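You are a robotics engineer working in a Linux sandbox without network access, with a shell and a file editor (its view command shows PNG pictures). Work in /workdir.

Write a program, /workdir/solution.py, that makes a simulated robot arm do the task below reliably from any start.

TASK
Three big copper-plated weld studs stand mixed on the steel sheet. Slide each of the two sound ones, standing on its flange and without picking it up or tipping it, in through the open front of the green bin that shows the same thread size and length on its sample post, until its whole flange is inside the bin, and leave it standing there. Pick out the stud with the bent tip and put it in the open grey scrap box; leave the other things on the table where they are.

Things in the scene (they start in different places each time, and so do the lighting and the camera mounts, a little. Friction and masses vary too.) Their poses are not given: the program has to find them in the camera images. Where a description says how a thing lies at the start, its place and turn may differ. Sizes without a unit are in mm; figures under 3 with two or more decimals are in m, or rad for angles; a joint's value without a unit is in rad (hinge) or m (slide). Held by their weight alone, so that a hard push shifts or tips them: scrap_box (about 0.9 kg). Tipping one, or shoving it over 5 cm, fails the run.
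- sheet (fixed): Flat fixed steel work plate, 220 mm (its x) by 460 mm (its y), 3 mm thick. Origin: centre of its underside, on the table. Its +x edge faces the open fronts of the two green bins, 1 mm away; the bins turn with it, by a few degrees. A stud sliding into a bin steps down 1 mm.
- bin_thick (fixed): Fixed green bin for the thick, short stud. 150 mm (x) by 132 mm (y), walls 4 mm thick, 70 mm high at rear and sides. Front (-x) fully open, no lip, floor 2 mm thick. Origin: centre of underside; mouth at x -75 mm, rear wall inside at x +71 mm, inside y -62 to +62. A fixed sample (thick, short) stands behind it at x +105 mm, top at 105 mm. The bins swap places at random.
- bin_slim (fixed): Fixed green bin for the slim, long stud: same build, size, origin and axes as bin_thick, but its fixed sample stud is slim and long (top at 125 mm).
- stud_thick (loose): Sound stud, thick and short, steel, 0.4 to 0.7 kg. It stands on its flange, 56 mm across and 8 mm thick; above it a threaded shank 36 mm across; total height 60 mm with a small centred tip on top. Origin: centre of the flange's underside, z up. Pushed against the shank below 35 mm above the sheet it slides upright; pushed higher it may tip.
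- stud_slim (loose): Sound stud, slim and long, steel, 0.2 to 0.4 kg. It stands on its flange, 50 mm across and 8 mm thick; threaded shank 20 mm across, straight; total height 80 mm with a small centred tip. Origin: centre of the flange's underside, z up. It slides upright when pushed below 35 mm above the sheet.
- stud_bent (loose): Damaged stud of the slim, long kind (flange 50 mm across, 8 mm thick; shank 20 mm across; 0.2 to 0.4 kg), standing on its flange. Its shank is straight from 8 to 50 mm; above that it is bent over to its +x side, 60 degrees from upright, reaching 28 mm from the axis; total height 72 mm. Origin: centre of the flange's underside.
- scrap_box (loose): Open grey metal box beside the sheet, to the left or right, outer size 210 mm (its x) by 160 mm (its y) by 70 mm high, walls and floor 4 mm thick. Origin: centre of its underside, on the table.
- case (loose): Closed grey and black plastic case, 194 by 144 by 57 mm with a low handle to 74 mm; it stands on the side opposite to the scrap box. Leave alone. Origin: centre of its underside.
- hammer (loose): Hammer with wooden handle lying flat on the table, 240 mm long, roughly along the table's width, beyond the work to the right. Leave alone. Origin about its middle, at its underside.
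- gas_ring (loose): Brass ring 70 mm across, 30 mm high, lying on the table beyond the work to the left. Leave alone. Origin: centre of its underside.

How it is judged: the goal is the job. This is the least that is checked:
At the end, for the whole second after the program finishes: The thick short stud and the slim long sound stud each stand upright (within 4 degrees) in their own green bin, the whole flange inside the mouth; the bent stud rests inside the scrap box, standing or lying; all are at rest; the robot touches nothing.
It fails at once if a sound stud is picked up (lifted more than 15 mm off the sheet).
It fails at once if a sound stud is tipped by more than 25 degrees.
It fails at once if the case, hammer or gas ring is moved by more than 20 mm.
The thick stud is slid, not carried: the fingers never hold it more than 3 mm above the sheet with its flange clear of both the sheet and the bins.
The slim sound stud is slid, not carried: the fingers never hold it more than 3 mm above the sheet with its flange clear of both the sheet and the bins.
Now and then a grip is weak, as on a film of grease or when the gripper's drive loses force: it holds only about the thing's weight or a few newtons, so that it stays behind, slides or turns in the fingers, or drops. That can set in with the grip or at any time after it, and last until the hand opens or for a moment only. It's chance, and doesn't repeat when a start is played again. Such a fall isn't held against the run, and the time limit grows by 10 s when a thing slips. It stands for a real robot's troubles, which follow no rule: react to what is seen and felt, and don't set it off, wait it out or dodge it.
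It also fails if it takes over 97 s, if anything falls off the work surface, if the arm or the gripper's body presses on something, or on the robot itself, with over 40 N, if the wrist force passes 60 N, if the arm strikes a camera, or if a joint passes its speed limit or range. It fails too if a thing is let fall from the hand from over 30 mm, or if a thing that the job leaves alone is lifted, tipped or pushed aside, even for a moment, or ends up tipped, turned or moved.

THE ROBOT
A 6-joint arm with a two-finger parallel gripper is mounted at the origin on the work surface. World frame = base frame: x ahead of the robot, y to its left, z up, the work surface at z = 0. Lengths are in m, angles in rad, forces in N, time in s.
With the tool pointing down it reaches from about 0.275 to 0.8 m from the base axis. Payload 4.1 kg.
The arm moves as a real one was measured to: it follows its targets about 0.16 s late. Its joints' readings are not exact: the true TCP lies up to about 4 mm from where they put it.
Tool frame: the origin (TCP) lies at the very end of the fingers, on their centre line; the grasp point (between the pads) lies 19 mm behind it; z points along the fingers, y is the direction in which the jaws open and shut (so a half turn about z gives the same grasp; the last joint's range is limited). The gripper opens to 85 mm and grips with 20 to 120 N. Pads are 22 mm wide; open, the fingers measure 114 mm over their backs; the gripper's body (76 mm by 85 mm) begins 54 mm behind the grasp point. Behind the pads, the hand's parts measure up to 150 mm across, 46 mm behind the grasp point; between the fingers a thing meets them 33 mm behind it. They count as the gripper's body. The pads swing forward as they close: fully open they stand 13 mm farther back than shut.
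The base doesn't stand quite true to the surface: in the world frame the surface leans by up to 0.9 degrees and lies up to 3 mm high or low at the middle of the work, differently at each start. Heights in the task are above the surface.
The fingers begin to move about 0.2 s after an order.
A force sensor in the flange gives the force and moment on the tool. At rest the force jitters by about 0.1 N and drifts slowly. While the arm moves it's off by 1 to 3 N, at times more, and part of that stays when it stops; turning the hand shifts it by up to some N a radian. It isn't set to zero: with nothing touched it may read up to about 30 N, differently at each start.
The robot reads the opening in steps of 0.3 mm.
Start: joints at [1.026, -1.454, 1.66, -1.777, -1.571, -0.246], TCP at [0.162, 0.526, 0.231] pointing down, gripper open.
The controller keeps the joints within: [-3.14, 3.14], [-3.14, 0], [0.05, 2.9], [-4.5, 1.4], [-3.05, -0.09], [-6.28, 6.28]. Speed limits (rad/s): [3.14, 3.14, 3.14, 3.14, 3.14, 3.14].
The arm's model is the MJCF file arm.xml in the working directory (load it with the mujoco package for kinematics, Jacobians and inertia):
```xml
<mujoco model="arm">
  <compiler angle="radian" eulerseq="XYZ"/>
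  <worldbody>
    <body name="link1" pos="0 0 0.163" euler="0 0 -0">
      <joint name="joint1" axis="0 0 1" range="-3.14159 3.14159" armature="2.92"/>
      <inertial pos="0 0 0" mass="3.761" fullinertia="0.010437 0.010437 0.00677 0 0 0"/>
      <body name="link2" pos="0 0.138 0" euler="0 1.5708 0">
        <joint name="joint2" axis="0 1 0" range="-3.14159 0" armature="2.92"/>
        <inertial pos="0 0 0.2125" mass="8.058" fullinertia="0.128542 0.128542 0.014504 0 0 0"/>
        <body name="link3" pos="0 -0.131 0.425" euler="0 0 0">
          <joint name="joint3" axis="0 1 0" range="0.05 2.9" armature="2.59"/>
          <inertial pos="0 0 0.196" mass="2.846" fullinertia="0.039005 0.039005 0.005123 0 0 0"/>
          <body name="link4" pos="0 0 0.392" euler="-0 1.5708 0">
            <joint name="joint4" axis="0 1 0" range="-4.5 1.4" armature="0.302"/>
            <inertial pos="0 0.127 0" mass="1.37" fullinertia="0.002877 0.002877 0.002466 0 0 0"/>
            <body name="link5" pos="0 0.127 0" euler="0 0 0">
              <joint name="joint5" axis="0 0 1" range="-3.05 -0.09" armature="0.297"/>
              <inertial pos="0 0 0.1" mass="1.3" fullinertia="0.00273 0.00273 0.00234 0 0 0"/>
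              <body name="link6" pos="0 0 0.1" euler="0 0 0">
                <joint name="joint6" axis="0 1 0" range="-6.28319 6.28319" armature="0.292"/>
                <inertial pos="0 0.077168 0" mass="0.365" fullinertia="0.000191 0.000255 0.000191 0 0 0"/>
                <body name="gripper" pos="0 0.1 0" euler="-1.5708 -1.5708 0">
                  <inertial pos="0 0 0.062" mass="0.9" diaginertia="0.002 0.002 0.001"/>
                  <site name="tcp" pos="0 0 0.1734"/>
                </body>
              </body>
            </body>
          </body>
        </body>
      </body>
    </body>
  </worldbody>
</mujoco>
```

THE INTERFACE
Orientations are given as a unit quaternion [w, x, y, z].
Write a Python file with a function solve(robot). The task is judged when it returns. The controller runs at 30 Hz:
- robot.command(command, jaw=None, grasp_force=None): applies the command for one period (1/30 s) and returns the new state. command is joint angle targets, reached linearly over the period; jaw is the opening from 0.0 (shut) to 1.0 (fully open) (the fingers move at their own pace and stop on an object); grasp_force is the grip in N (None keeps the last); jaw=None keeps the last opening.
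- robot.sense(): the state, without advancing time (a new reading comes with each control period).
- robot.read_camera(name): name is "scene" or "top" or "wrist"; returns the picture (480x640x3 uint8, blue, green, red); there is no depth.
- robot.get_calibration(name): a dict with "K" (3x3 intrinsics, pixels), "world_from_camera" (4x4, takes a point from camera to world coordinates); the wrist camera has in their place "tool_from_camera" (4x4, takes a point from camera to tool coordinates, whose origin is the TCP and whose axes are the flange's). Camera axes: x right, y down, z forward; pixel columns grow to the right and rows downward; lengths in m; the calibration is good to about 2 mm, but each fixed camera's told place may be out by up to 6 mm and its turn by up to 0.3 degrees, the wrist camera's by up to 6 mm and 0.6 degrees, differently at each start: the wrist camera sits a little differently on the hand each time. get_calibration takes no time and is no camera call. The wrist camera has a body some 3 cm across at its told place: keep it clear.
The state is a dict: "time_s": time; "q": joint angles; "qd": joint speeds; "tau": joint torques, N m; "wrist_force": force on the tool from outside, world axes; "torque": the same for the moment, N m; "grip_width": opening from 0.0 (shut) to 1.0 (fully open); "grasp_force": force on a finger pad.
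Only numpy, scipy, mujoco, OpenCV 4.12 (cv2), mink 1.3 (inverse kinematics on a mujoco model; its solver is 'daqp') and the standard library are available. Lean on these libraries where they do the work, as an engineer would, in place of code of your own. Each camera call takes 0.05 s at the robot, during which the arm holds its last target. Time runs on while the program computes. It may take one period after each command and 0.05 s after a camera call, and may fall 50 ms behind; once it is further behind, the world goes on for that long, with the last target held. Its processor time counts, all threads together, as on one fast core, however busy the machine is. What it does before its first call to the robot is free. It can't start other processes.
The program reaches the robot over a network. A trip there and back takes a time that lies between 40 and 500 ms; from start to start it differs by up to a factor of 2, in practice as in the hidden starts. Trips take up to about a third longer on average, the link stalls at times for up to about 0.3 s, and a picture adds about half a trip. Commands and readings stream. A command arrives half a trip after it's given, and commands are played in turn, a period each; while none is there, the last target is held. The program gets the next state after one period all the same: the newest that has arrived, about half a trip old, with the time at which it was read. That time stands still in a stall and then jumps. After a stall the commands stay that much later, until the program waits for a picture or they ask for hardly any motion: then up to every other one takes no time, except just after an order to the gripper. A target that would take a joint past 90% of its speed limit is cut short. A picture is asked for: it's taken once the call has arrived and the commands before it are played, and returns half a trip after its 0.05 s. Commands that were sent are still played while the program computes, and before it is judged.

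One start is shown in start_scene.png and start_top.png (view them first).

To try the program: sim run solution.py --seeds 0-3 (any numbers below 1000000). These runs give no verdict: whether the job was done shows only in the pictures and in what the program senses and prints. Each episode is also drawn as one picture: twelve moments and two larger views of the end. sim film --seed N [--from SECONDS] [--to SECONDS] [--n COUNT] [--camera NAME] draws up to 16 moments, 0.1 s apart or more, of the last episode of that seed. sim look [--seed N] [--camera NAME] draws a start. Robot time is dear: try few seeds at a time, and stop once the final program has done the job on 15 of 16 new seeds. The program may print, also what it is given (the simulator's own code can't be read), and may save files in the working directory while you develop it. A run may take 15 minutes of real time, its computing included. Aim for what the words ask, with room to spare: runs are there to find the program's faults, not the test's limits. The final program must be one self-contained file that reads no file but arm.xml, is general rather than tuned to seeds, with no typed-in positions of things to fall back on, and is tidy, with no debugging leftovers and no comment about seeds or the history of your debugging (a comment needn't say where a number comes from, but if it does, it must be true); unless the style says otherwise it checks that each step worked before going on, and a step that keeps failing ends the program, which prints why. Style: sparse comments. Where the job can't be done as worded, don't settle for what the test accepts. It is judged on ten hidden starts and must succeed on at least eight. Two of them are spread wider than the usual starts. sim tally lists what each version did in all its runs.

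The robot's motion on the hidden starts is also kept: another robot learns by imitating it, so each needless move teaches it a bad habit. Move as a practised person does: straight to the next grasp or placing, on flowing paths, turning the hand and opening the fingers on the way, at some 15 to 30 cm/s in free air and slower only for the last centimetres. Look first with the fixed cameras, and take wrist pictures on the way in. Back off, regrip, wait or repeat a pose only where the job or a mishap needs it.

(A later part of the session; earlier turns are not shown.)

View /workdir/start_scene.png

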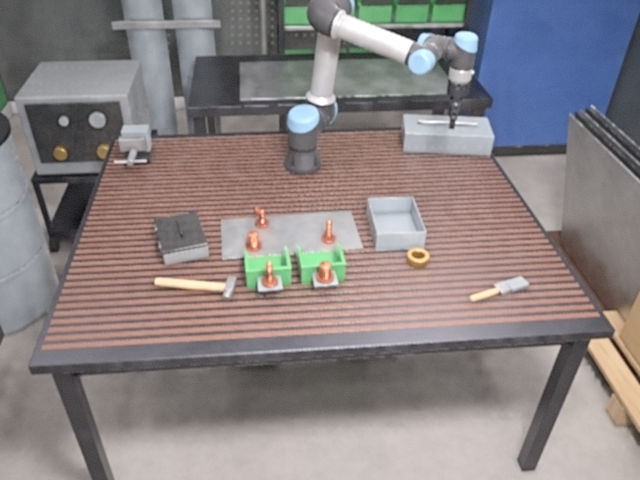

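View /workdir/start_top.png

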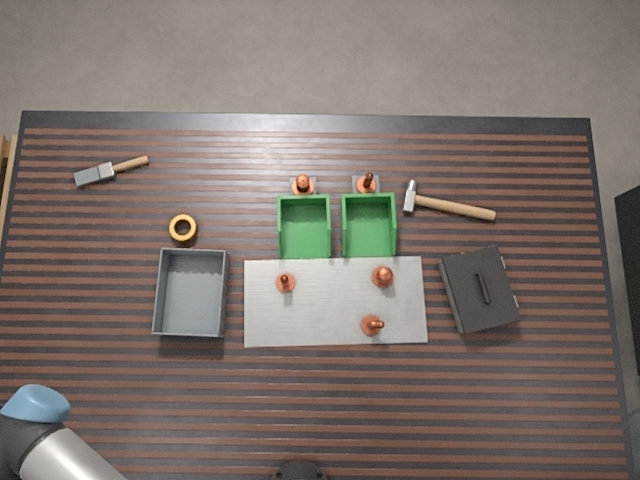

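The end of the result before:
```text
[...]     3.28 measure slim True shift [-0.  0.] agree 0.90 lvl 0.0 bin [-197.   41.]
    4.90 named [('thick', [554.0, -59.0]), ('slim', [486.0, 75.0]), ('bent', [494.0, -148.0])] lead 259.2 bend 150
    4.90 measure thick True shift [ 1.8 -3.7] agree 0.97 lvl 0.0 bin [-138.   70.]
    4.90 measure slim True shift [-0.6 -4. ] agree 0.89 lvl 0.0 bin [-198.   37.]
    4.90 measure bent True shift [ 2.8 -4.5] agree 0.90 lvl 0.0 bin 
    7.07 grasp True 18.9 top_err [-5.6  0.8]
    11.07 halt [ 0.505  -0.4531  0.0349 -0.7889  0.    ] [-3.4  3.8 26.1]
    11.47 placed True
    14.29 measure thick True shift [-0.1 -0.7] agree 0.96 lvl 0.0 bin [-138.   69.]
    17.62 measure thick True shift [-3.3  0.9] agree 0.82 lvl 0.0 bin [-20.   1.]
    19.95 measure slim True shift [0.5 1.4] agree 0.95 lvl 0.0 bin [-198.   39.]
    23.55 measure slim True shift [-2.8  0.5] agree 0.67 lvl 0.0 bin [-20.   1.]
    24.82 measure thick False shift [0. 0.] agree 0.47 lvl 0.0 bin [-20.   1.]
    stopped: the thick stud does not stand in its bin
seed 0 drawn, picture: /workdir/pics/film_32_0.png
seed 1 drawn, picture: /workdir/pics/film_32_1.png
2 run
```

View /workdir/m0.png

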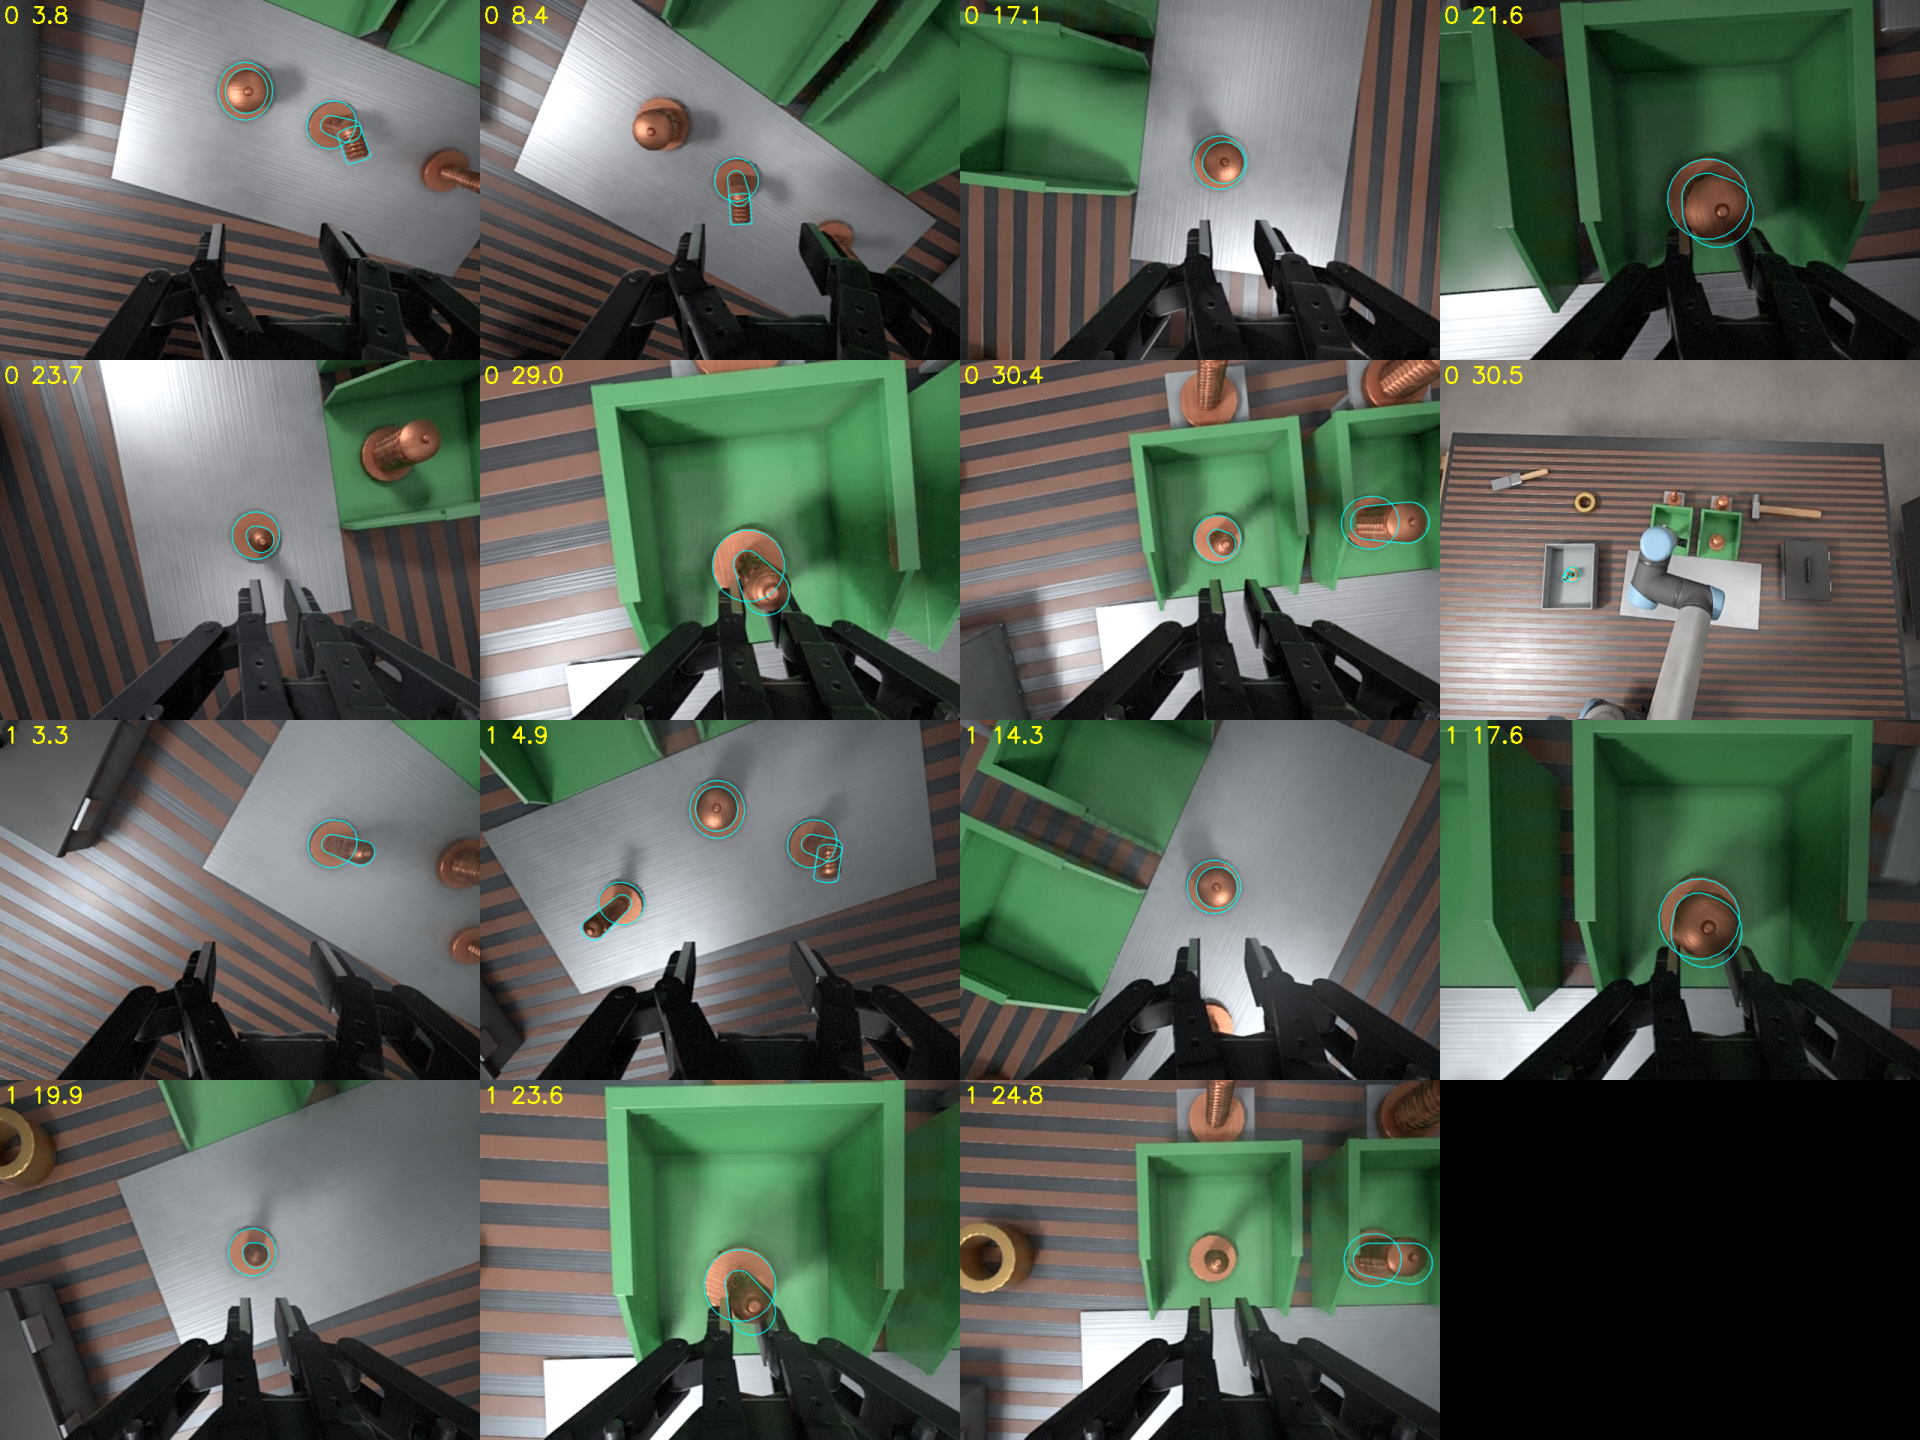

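```bash
cd /workdir; cat > tr.py <<'E'
import pickle,numpy as np,mujoco,sys
m=mujoco.MjModel.from_xml_path('arm.xml');d=mujoco.MjData(m)
L=pickle.load(open('data/r%s.pkl'%sys.argv[1],'rb'));a,b=map(float,sys.argv[2:4]);k=int(sys.argv[4]) if len(sys.argv)>4 else 1
np.set_printoptions(suppress=True,linewidth=200)
for p,s in L['steps'][::k]:
    if a<=s['time_s']<=b:
        d.qpos[:]=s['q'];mujoco.mj_kinematics(m,d)
        print('%.2f'%s['time_s'],(p[:3]*1e3).round(1),round(p[3],2),(d.site_xpos[0]*1e3).round(1),s['wrist_force'].round(1),round(s['grip_width']*85,1),round(s['grasp_force'],1))
E
python tr.py 0 5 7 2; echo; python tr.py 0 13.6 15.2;echo; python tr.py 1 10.3 11.6; echo; python tr.py 0 24 29.5 5
```

View /workdir/pics/film_32_0.png

```text
5.03 [453.6 -79.7  43. ] 0.52 [452.9 -79.   73.5] [10.8  0.9 -9.9] 58.1 0.0
5.09 [453.6 -79.7  38.5] 0.52 [453.4 -79.4  64.6] [  9.5   1.6 -10.9] 58.1 0.0
5.16 [453.6 -79.7  35.7] 0.52 [453.5 -79.6  55.7] [  8.5   0.6 -11.1] 58.1 0.0
5.22 [453.6 -79.7  34.5] 0.52 [453.6 -79.7  48.4] [11.   0.8 -9.7] 58.1 0.0
5.29 [453.6 -79.7  34.1] 0.52 [453.6 -79.7  42.7] [ 10.4   1.1 -10. ] 58.1 0.0
5.37 [453.6 -79.7  34. ] 0.52 [453.5 -79.7  38.4] [10.   1.6 -9.3] 58.1 0.0
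5.42 [453.6 -79.7  34. ] 0.52 [453.6 -79.7  36.5] [ 9.8  1.2 -9.7] 58.1 0.0
5.50 [453.6 -79.7  34. ] 0.52 [453.6 -79.7  35. ] [ 9.7  1.2 -9.9] 58.1 0.0
5.56 [453.6 -79.7  34. ] 0.52 [453.6 -79.7  34.5] [10.2  1.4 -9.3] 58.1 0.0
5.62 [453.6 -79.7  34. ] 0.52 [453.6 -79.7  34.2] [ 9.8  1.7 -9.4] 57.5 0.0
5.70 [453.6 -79.7  34. ] 0.52 [453.6 -79.7  34.1] [ 9.7  1.5 -9.6] 47.3 0.0
5.76 [453.6 -79.7  34. ] 0.52 [453.6 -79.7  34. ] [10.2  1.3 -9.6] 38.6 0.0
5.83 [453.6 -79.7  34. ] 0.52 [453.6 -79.7  34. ] [10.   1.3 -9.6] 28.6 0.0
5.89 [453.6 -79.7  34. ] 0.52 [453.7 -79.7  34.1] [6.  3.8 7.5] 18.9 28.7
6.09 [453.6 -79.7  34.1] 0.52 [453.8 -79.7  34.2] [10.7  1.  -7.2] 18.9 29.9
6.17 [453.6 -79.7  34.7] 0.52 [453.8 -79.7  34.2] [10.1  1.3 -8.5] 19.2 20.5
6.23 [453.6 -79.7  36.5] 0.52 [453.8 -79.7  34.1] [10.7  1.  -8.5] 19.4 14.1
6.29 [453.6 -79.7  40.4] 0.52 [453.7 -79.7  34.2] [ 10.3   0.9 -10.2] 19.4 13.4
6.36 [453.6 -79.7  47.2] 0.52 [453.6 -79.6  34.7] [ 10.4   1.2 -10.9] 19.4 13.2
6.43 [453.6 -79.7  56.8] 0.52 [453.5 -79.6  36.5] [  9.8   1.2 -11.2] 19.4 12.4
6.49 [453.6 -79.7  68.5] 0.52 [453.5 -79.6  39.3] [  9.6   1.2 -12.1] 19.4 11.4
6.56 [453.6 -79.7  81.3] 0.52 [453.5 -79.6  44.5] [  8.7   0.1 -12.1] 19.4 9.3
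6.63 [453.6 -79.7  94.5] 0.52 [453.5 -79.6  53.4] [  9.6   1.8 -11.7] 19.2 10.0
6.69 [453.5 -79.5 107.7] 0.52 [453.9 -79.7  62.4] [11.9  1.5 -9.6] 13.1 0.0
6.76 [453.2 -79.2 114.1] 0.52 [453.8 -79.8  73.8] [  9.5   1.1 -10.1] 2.4 0.0
6.83 [453.2 -79.2 114.1] 0.52 [453.9 -79.8  86.2] [ 11.3   1.1 -10. ] 0.0 0.0
6.89 [453.2 -79.2 114.1] 0.52 [454.  -79.7  98.6] [10.   0.9 -7. ] 0.0 0.0
6.96 [453.2 -79.2 114.1] 0.52 [453.9 -79.6 106.9] [ 9.4  1.1 -8.7] 0.0 0.0

13.62 [463.1 307.5  53.9] -0.2 [462.9 307.4  70.7] [ 11.7  -6.6 -13.7] 18.9 29.3
13.66 [463.1 307.5  52. ] -0.2 [462.9 307.4  68.1] [ 12.1  -6.4 -12.8] 18.9 29.3
13.70 [463.1 307.5  50.3] -0.2 [462.9 307.4  65. ] [ 12.3  -6.4 -13. ] 18.9 29.3
13.72 [463.1 307.5  48.8] -0.2 [462.9 307.4  63.3] [ 11.5  -5.9 -13. ] 18.9 29.3
13.76 [463.1 307.5  47.4] -0.2 [462.9 307.4  61. ] [ 12.2  -6.2 -12.9] 18.9 29.3
13.80 [463.1 307.5  46.3] -0.2 [462.9 307.4  58.2] [ 11.7  -7.  -12.1] 18.9 29.3
13.83 [463.1 307.5  45.3] -0.2 [462.9 307.4  56.1] [ 11.2  -6.8 -12.8] 18.9 29.3
13.86 [463.1 307.5  44.4] -0.2 [462.9 307.4  54.7] [ 11.5  -6.1 -12.5] 18.9 29.3
13.89 [463.1 307.5  43.6] -0.2 [462.9 307.4  52.8] [ 12.1  -5.9 -13.2] 18.9 29.3
13.93 [463.1 307.5  42.8] -0.2 [462.9 307.4  51.1] [ 11.7  -7.  -12.6] 18.9 29.3
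13.96 [463.1 307.5  42.1] -0.2 [462.9 307.4  49.5] [ 10.6  -6.2 -11.9] 18.9 29.3
13.99 [463.1 307.5  41.4] -0.2 [462.9 307.4  48.1] [ 11.7  -6.  -11.9] 18.9 29.3
14.03 [463.1 307.5  40.8] -0.2 [462.9 307.4  46.9] [ 11.8  -6.3 -13.1] 18.9 29.3
14.07 [463.1 307.5  40.1] -0.2 [462.9 307.4  45.5] [ 12.1  -5.7 -12.5] 18.9 29.3
14.09 [463.1 307.5  39.4] -0.2 [462.9 307.4  44.8] [ 11.6  -6.1 -12.5] 18.9 29.3
14.12 [463.1 307.5  38.8] -0.2 [462.9 307.4  43.8] [ 12.1  -5.9 -12.8] 18.9 29.3
14.16 [463.1 307.5  38.1] -0.2 [462.9 307.4  43. ] [ 12.2  -5.8 -12.6] 18.9 29.3
14.19 [463.1 307.5  37.4] -0.2 [462.9 307.4  42.2] [ 12.1  -6.5 -12.6] 18.9 29.3
14.22 [463.1 307.5  36.8] -0.2 [462.9 307.4  41.5] [ 12.1  -5.7 -12.7] 18.9 29.3
14.27 [463.1 307.5  36.1] -0.2 [462.9 307.4  40.6] [ 11.6  -6.7 -12.6] 18.9 29.3
14.30 [463.1 307.5  35.4] -0.2 [462.9 307.4  39.9] [ 12.1  -5.9 -12.6] 18.9 29.3
14.32 [463.1 307.5  34.8] -0.2 [462.9 307.4  39.4] [ 12.3  -6.1 -13. ] 18.9 29.3
14.36 [463.1 307.5  34.1] -0.2 [462.9 307.4  38.7] [ 12.1  -6.4 -12.9] 18.9 29.3
14.39 [463.1 307.5  33.4] -0.2 [462.9 307.4  38.1] [12.7 -6.5 -6.4] 18.9 30.1
14.43 [463.1 307.5  35. ] -0.2 [463.3 307.5  37.8] [10.6 -7.7  4. ] 18.9 31.4
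14.46 [463.1 307.5  36.5] -0.2 [463.6 307.6  37.6] [ 7.5 -8.9 14.3] 18.9 32.3
14.49 [463.1 307.5  38.1] -0.2 [463.9 307.8  37.5] [ 6.3 -8.8 21.9] 18.9 33.1
14.53 [463.1 307.5  38.1] -0.2 [464.4 307.9  37.4] [ 5.1 -9.4 30.7] 18.9 33.8
14.57 [463.1 307.5  38.1] -0.2 [464.6 308.   37.4] [ 5.  -9.7 29.2] 18.9 33.7
14.60 [463.1 307.5  38.1] -0.2 [464.6 308.   37.5] [ 8.6 -7.7 19.3] 18.9 32.8
14.62 [463.1 307.5  38.1] -0.2 [464.5 308.   37.6] [12.7 -6.6  8.2] 18.9 31.7
14.67 [463.1 307.5  38.1] -0.2 [464.3 307.9  37.8] [14.3 -5.6 -0.8] 18.9 30.5
14.70 [463.1 307.5  38.1] -0.2 [463.9 307.8  37.9] [13.5 -5.9 -4.5] 18.9 30.2
14.72 [463.1 307.5  38.1] -0.2 [463.7 307.7  38. ] [12.9 -6.1 -6.1] 18.9 30.0
14.76 [463.1 307.5  38.1] -0.2 [463.5 307.6  38. ] [13.  -6.  -7.9] 18.9 29.8
14.79 [463.1 307.5  38.1] -0.2 [463.4 307.6  38. ] [ 12.2  -6.4 -10.5] 19.4 12.8
14.83 [463.1 307.5  38.1] -0.2 [463.2 307.5  38. ] [11.8 -6.4 -9.6] 25.0 0.0
14.86 [463.1 307.5  38.1] -0.2 [463.1 307.5  38. ] [12.  -6.5 -9.5] 28.4 0.0
14.89 [463.1 307.5  38.1] -0.2 [463.1 307.5  38. ] [12.1 -6.4 -9. ] 33.4 0.0
15.02 [463.1 307.5  38.1] -0.2 [463.1 307.5  38.1] [11.9 -6.4 -9.5] 43.9 0.0
15.06 [463.1 307.5  38.2] -0.2 [463.1 307.5  38.1] [12.3 -5.8 -9.7] 43.9 0.0
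15.08 [463.1 307.5  38.5] -0.2 [463.1 307.5  38.1] [12.  -5.9 -9.5] 43.9 0.0
15.12 [463.1 307.5  39. ] -0.2 [463.1 307.5  38.1] [12.3 -6.4 -9.7] 43.9 0.0
15.15 [463.1 307.5  39.9] -0.2 [463.1 307.5  38.1] [11.8 -6.3 -9.6] 43.9 0.0
15.18 [463.1 307.5  41.4] -0.2 [463.1 307.5  38.1] [12.1 -6.1 -9.5] 43.9 0.0

10.30 [ 505.  -453.1   43.7] -0.79 [ 504.8 -453.    53. ] [-10.1  -1.1  -5.7] 18.9 29.2
10.34 [ 505.  -453.1   42.9] -0.79 [ 504.8 -452.9   50.8] [-10.4  -1.1  -5.6] 18.9 29.2
10.38 [ 505.  -453.1   42.2] -0.79 [ 504.8 -452.9   49.2] [-10.7  -0.7  -5.5] 18.9 29.2
10.41 [ 505.  -453.1   41.5] -0.79 [ 504.8 -452.9   47.9] [-11.   -0.8  -5.6] 18.9 29.2
10.44 [ 505.  -453.1   40.9] -0.79 [ 504.8 -452.9   46.6] [-10.9  -0.6  -4.7] 18.9 29.2
10.47 [ 505.  -453.1   40.2] -0.79 [ 504.8 -452.9   45.8] [-10.8  -0.5  -5.6] 18.9 29.2
10.51 [ 505.  -453.1   39.5] -0.79 [ 504.8 -452.9   44.6] [-10.3  -0.7  -5.6] 18.9 29.2
10.53 [ 505.  -453.1   38.9] -0.79 [ 504.8 -452.9   43.9] [-11.1  -0.6  -6.1] 18.9 29.2
10.57 [ 505.  -453.1   38.2] -0.79 [ 504.8 -452.9   42.8] [-11.2  -0.6  -6. ] 18.9 29.2
10.61 [ 505.  -453.1   37.5] -0.79 [ 504.8 -452.9   42.1] [-10.4  -0.6  -6.1] 18.9 29.2
10.64 [ 505.  -453.1   36.9] -0.79 [ 504.8 -452.9   41.3] [-11.   -1.1  -5.8] 18.9 29.2
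10.67 [ 505.  -453.1   36.2] -0.79 [ 504.8 -452.9   40.8] [-11.3  -0.5  -5.4] 18.9 29.2
10.71 [ 505.  -453.1   35.5] -0.79 [ 504.8 -452.9   39.9] [-11.   -0.9  -5.3] 18.9 29.2
10.74 [ 505.  -453.1   34.9] -0.79 [ 504.8 -452.9   39.2] [-10.7  -0.8  -5.5] 18.9 29.2
10.78 [ 505.  -453.1   34.2] -0.79 [ 504.8 -452.9   38.6] [-11.4  -0.5  -5.5] 18.9 29.2
10.81 [ 505.  -453.1   33.5] -0.79 [ 504.8 -452.9   37.9] [-11.3  -0.6  -5.6] 18.9 29.2
10.84 [ 505.  -453.1   32.9] -0.79 [ 504.8 -452.9   37.2] [-11.1  -0.3  -5.3] 18.9 29.2
10.87 [ 505.  -453.1   32.2] -0.79 [ 504.8 -452.9   36.7] [-11.4  -0.3  -5.4] 18.9 29.2
10.91 [ 505.  -453.1   31.5] -0.79 [ 504.8 -452.9   35.9] [-10.8  -0.4  -5.4] 18.9 29.2
10.93 [ 505.  -453.1   30.9] -0.79 [ 504.8 -452.9   35.4] [-11.1  -0.7  -5.5] 18.9 29.2
10.97 [ 505.  -453.1   30.2] -0.79 [ 504.8 -453.    34.6] [-12.4   0.4   4.6] 18.9 30.5
11.01 [ 505.  -453.1   31.8] -0.79 [ 505.  -453.2   34.4] [-13.3   1.1   8.7] 18.9 31.0
11.04 [ 505.  -453.1   33.3] -0.79 [ 505.2 -453.5   34.3] [-13.9   2.   14.5] 18.9 31.6
11.07 [ 505.  -453.1   34.9] -0.79 [ 505.4 -453.7   34.2] [-14.3   3.2  20.5] 18.9 32.1
11.11 [ 505.  -453.1   34.9] -0.79 [ 505.6 -453.9   34.1] [-14.7   4.1  25. ] 18.9 32.6
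11.14 [ 505.  -453.1   34.9] -0.79 [ 505.7 -454.1   34.1] [-14.3   3.7  23.4] 18.9 32.5
11.18 [ 505.  -453.1   34.9] -0.79 [ 505.7 -454.    34.2] [-12.6   1.2  16.6] 18.9 31.9
11.20 [ 505.  -453.1   34.9] -0.79 [ 505.7 -454.    34.3] [-9.7 -1.8  8.6] 18.9 31.0
11.24 [ 505.  -453.1   34.9] -0.79 [ 505.5 -453.8   34.5] [-10.2  -1.5   2.1] 18.9 30.3
11.28 [ 505.  -453.1   34.9] -0.79 [ 505.4 -453.6   34.6] [-10.5  -1.3  -0.1] 18.9 30.0
11.31 [ 505.  -453.1   34.9] -0.79 [ 505.2 -453.4   34.6] [-10.6  -1.2  -1.6] 18.9 29.8
11.34 [ 505.  -453.1   34.9] -0.79 [ 505.1 -453.3   34.7] [-10.7  -1.   -2.6] 18.9 29.6
11.38 [ 505.  -453.1   34.9] -0.79 [ 505.  -453.2   34.7] [-11.7  -0.5  -2.7] 20.2 0.6
11.41 [ 505.  -453.1   34.9] -0.79 [ 505.  -453.1   34.7] [-10.6  -0.8  -2.7] 25.0 0.0
11.44 [ 505.  -453.1   34.9] -0.79 [ 505.  -453.1   34.7] [-10.8  -1.1  -2.3] 29.7 0.0
11.47 [ 505.  -453.1   34.9] -0.79 [ 505.  -453.2   34.8] [-10.9  -1.1  -2.3] 34.7 0.0
11.59 [ 505.  -453.1   34.9] -0.79 [ 505.  -453.1   34.9] [-10.9  -1.1  -2.4] 43.9 0.0

24.06 [ 426.4 -262.2   72.8] 1.36 [ 428.6 -261.2  112. ] [ 1.9  6.1 -6.9] 15.5 0.0
24.06 [ 425.3 -262.7   45.6] 1.36 [ 428.6 -261.2  112. ] [ 1.9  6.1 -6.9] 15.5 0.0
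24.47 [ 425.3 -261.8   29.1] 1.36 [ 427.4 -262.    88.3] [ 1.3  5.7 -4.7] 15.5 0.0
24.62 [ 426.4 -256.4   23.4] 1.36 [ 426.4 -262.5   66.4] [ 2.5  6.  -5.8] 15.5 0.0
24.80 [ 428.1 -248.4   23. ] 1.36 [ 425.4 -262.6   42. ] [ 1.3  6.2 -6.6] 15.5 0.0
24.97 [ 429.9 -240.2   23. ] 1.36 [ 425.6 -260.3   28.4] [ 1.6  5.8 -6.6] 15.5 0.0
25.13 [ 431.9 -231.    23. ] 1.36 [ 426.9 -254.2   23.8] [ 2.   5.4 -7. ] 15.5 0.0
25.30 [ 434.4 -218.7   23. ] 1.35 [ 428.6 -246.5   23.1] [ 1.1  3.6 -6.5] 15.5 0.7
25.46 [ 437.9 -202.7   23. ] 1.34 [ 430.3 -238.5   23. ] [ 1.1  5.2 -7. ] 15.5 0.2
25.63 [ 441.9 -185.    23. ] 1.31 [ 432.5 -228.1   23. ] [ 1.4  4.4 -6.7] 15.5 0.2
25.79 [ 446.3 -167.2   23. ] 1.29 [ 435.2 -215.6   23. ] [ 1.7  4.9 -6.9] 15.5 0.3
25.96 [ 451.1 -149.5   23. ] 1.25 [ 438.8 -199.3   23. ] [ 2.1  4.4 -5.8] 15.5 0.3
26.12 [ 456.5 -132.    23. ] 1.2 [ 442.9 -181.8   23. ] [ 3.2  4.4 -5.7] 15.5 0.4
26.29 [ 462.4 -114.7   23. ] 1.15 [ 447.4 -164.1   23. ] [ 2.3  5.1 -6.4] 15.5 0.4
26.46 [469.1 -97.6  23. ] 1.08 [ 452.3 -146.4   23. ] [ 3.   4.6 -6. ] 15.5 0.4
26.62 [476.7 -80.9  23. ] 0.99 [ 457.8 -128.9   23. ] [ 2.6  5.  -5.7] 15.5 0.4
26.79 [485.4 -64.8  23. ] 0.88 [ 463.9 -111.7   23. ] [ 2.8  4.6 -6.3] 15.5 0.5
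26.92 [495.5 -49.6  23. ] 0.74 [468.9 -98.9  23. ] [ 4.5  4.8 -6.5] 15.5 0.5
27.13 [507.5 -35.8  23. ] 0.58 [478.9 -77.4  23. ] [ 6.   3.7 -5.5] 15.5 0.5
27.29 [521.6 -24.4  23. ] 0.39 [487.5 -62.3  23. ] [ 6.8  3.2 -7. ] 15.5 0.5
27.47 [537.8 -16.3  23. ] 0.2 [498.5 -46.7  23. ] [ 7.3  3.1 -4.9] 15.5 0.5
27.62 [555.5 -12.6  23. ] 0.03 [510.3 -34.1  22.9] [ 8.5  0.9 -5.1] 15.5 0.5
27.80 [573.1 -13.1  23. ] -0.09 [525.5 -22.9  22.9] [10.5  0.6 -6.3] 15.5 0.5
27.96 [584.4 -15.1  23. ] -0.16 [541.  -16.1  22.8] [11.2 -2.2 -8. ] 15.5 0.4
28.12 [586.5 -15.6  23. ] -0.17 [558.7 -13.2  22.9] [11.5 -2.3 -6.8] 15.5 0.3
28.29 [586.5 -15.6  23. ] -0.17 [574.9 -13.8  22.9] [11.2 -4.1 -7.1] 15.5 0.3
28.42 [586.5 -15.6  23. ] -0.17 [582.5 -14.8  23. ] [10.5 -5.3 -6.4] 15.5 0.3
28.42 [586.5 -15.6  23. ] -0.17 [582.5 -14.8  23. ] [10.5 -5.3 -6.4] 15.5 0.3
29.07 [586.5 -15.6  23.3] -0.17 [586.5 -15.6  22.9] [11.6 -5.3 -7.2] 15.5 0.3
29.24 [585.7 -15.5  29.3] -0.17 [586.4 -15.6  23. ] [11.5 -5.4 -7.5] 15.5 0.3
29.41 [582.9 -15.   51.2] -0.17 [586.  -15.5  26.4] [11.9 -6.4 -6.9] 15.5 0.0
```

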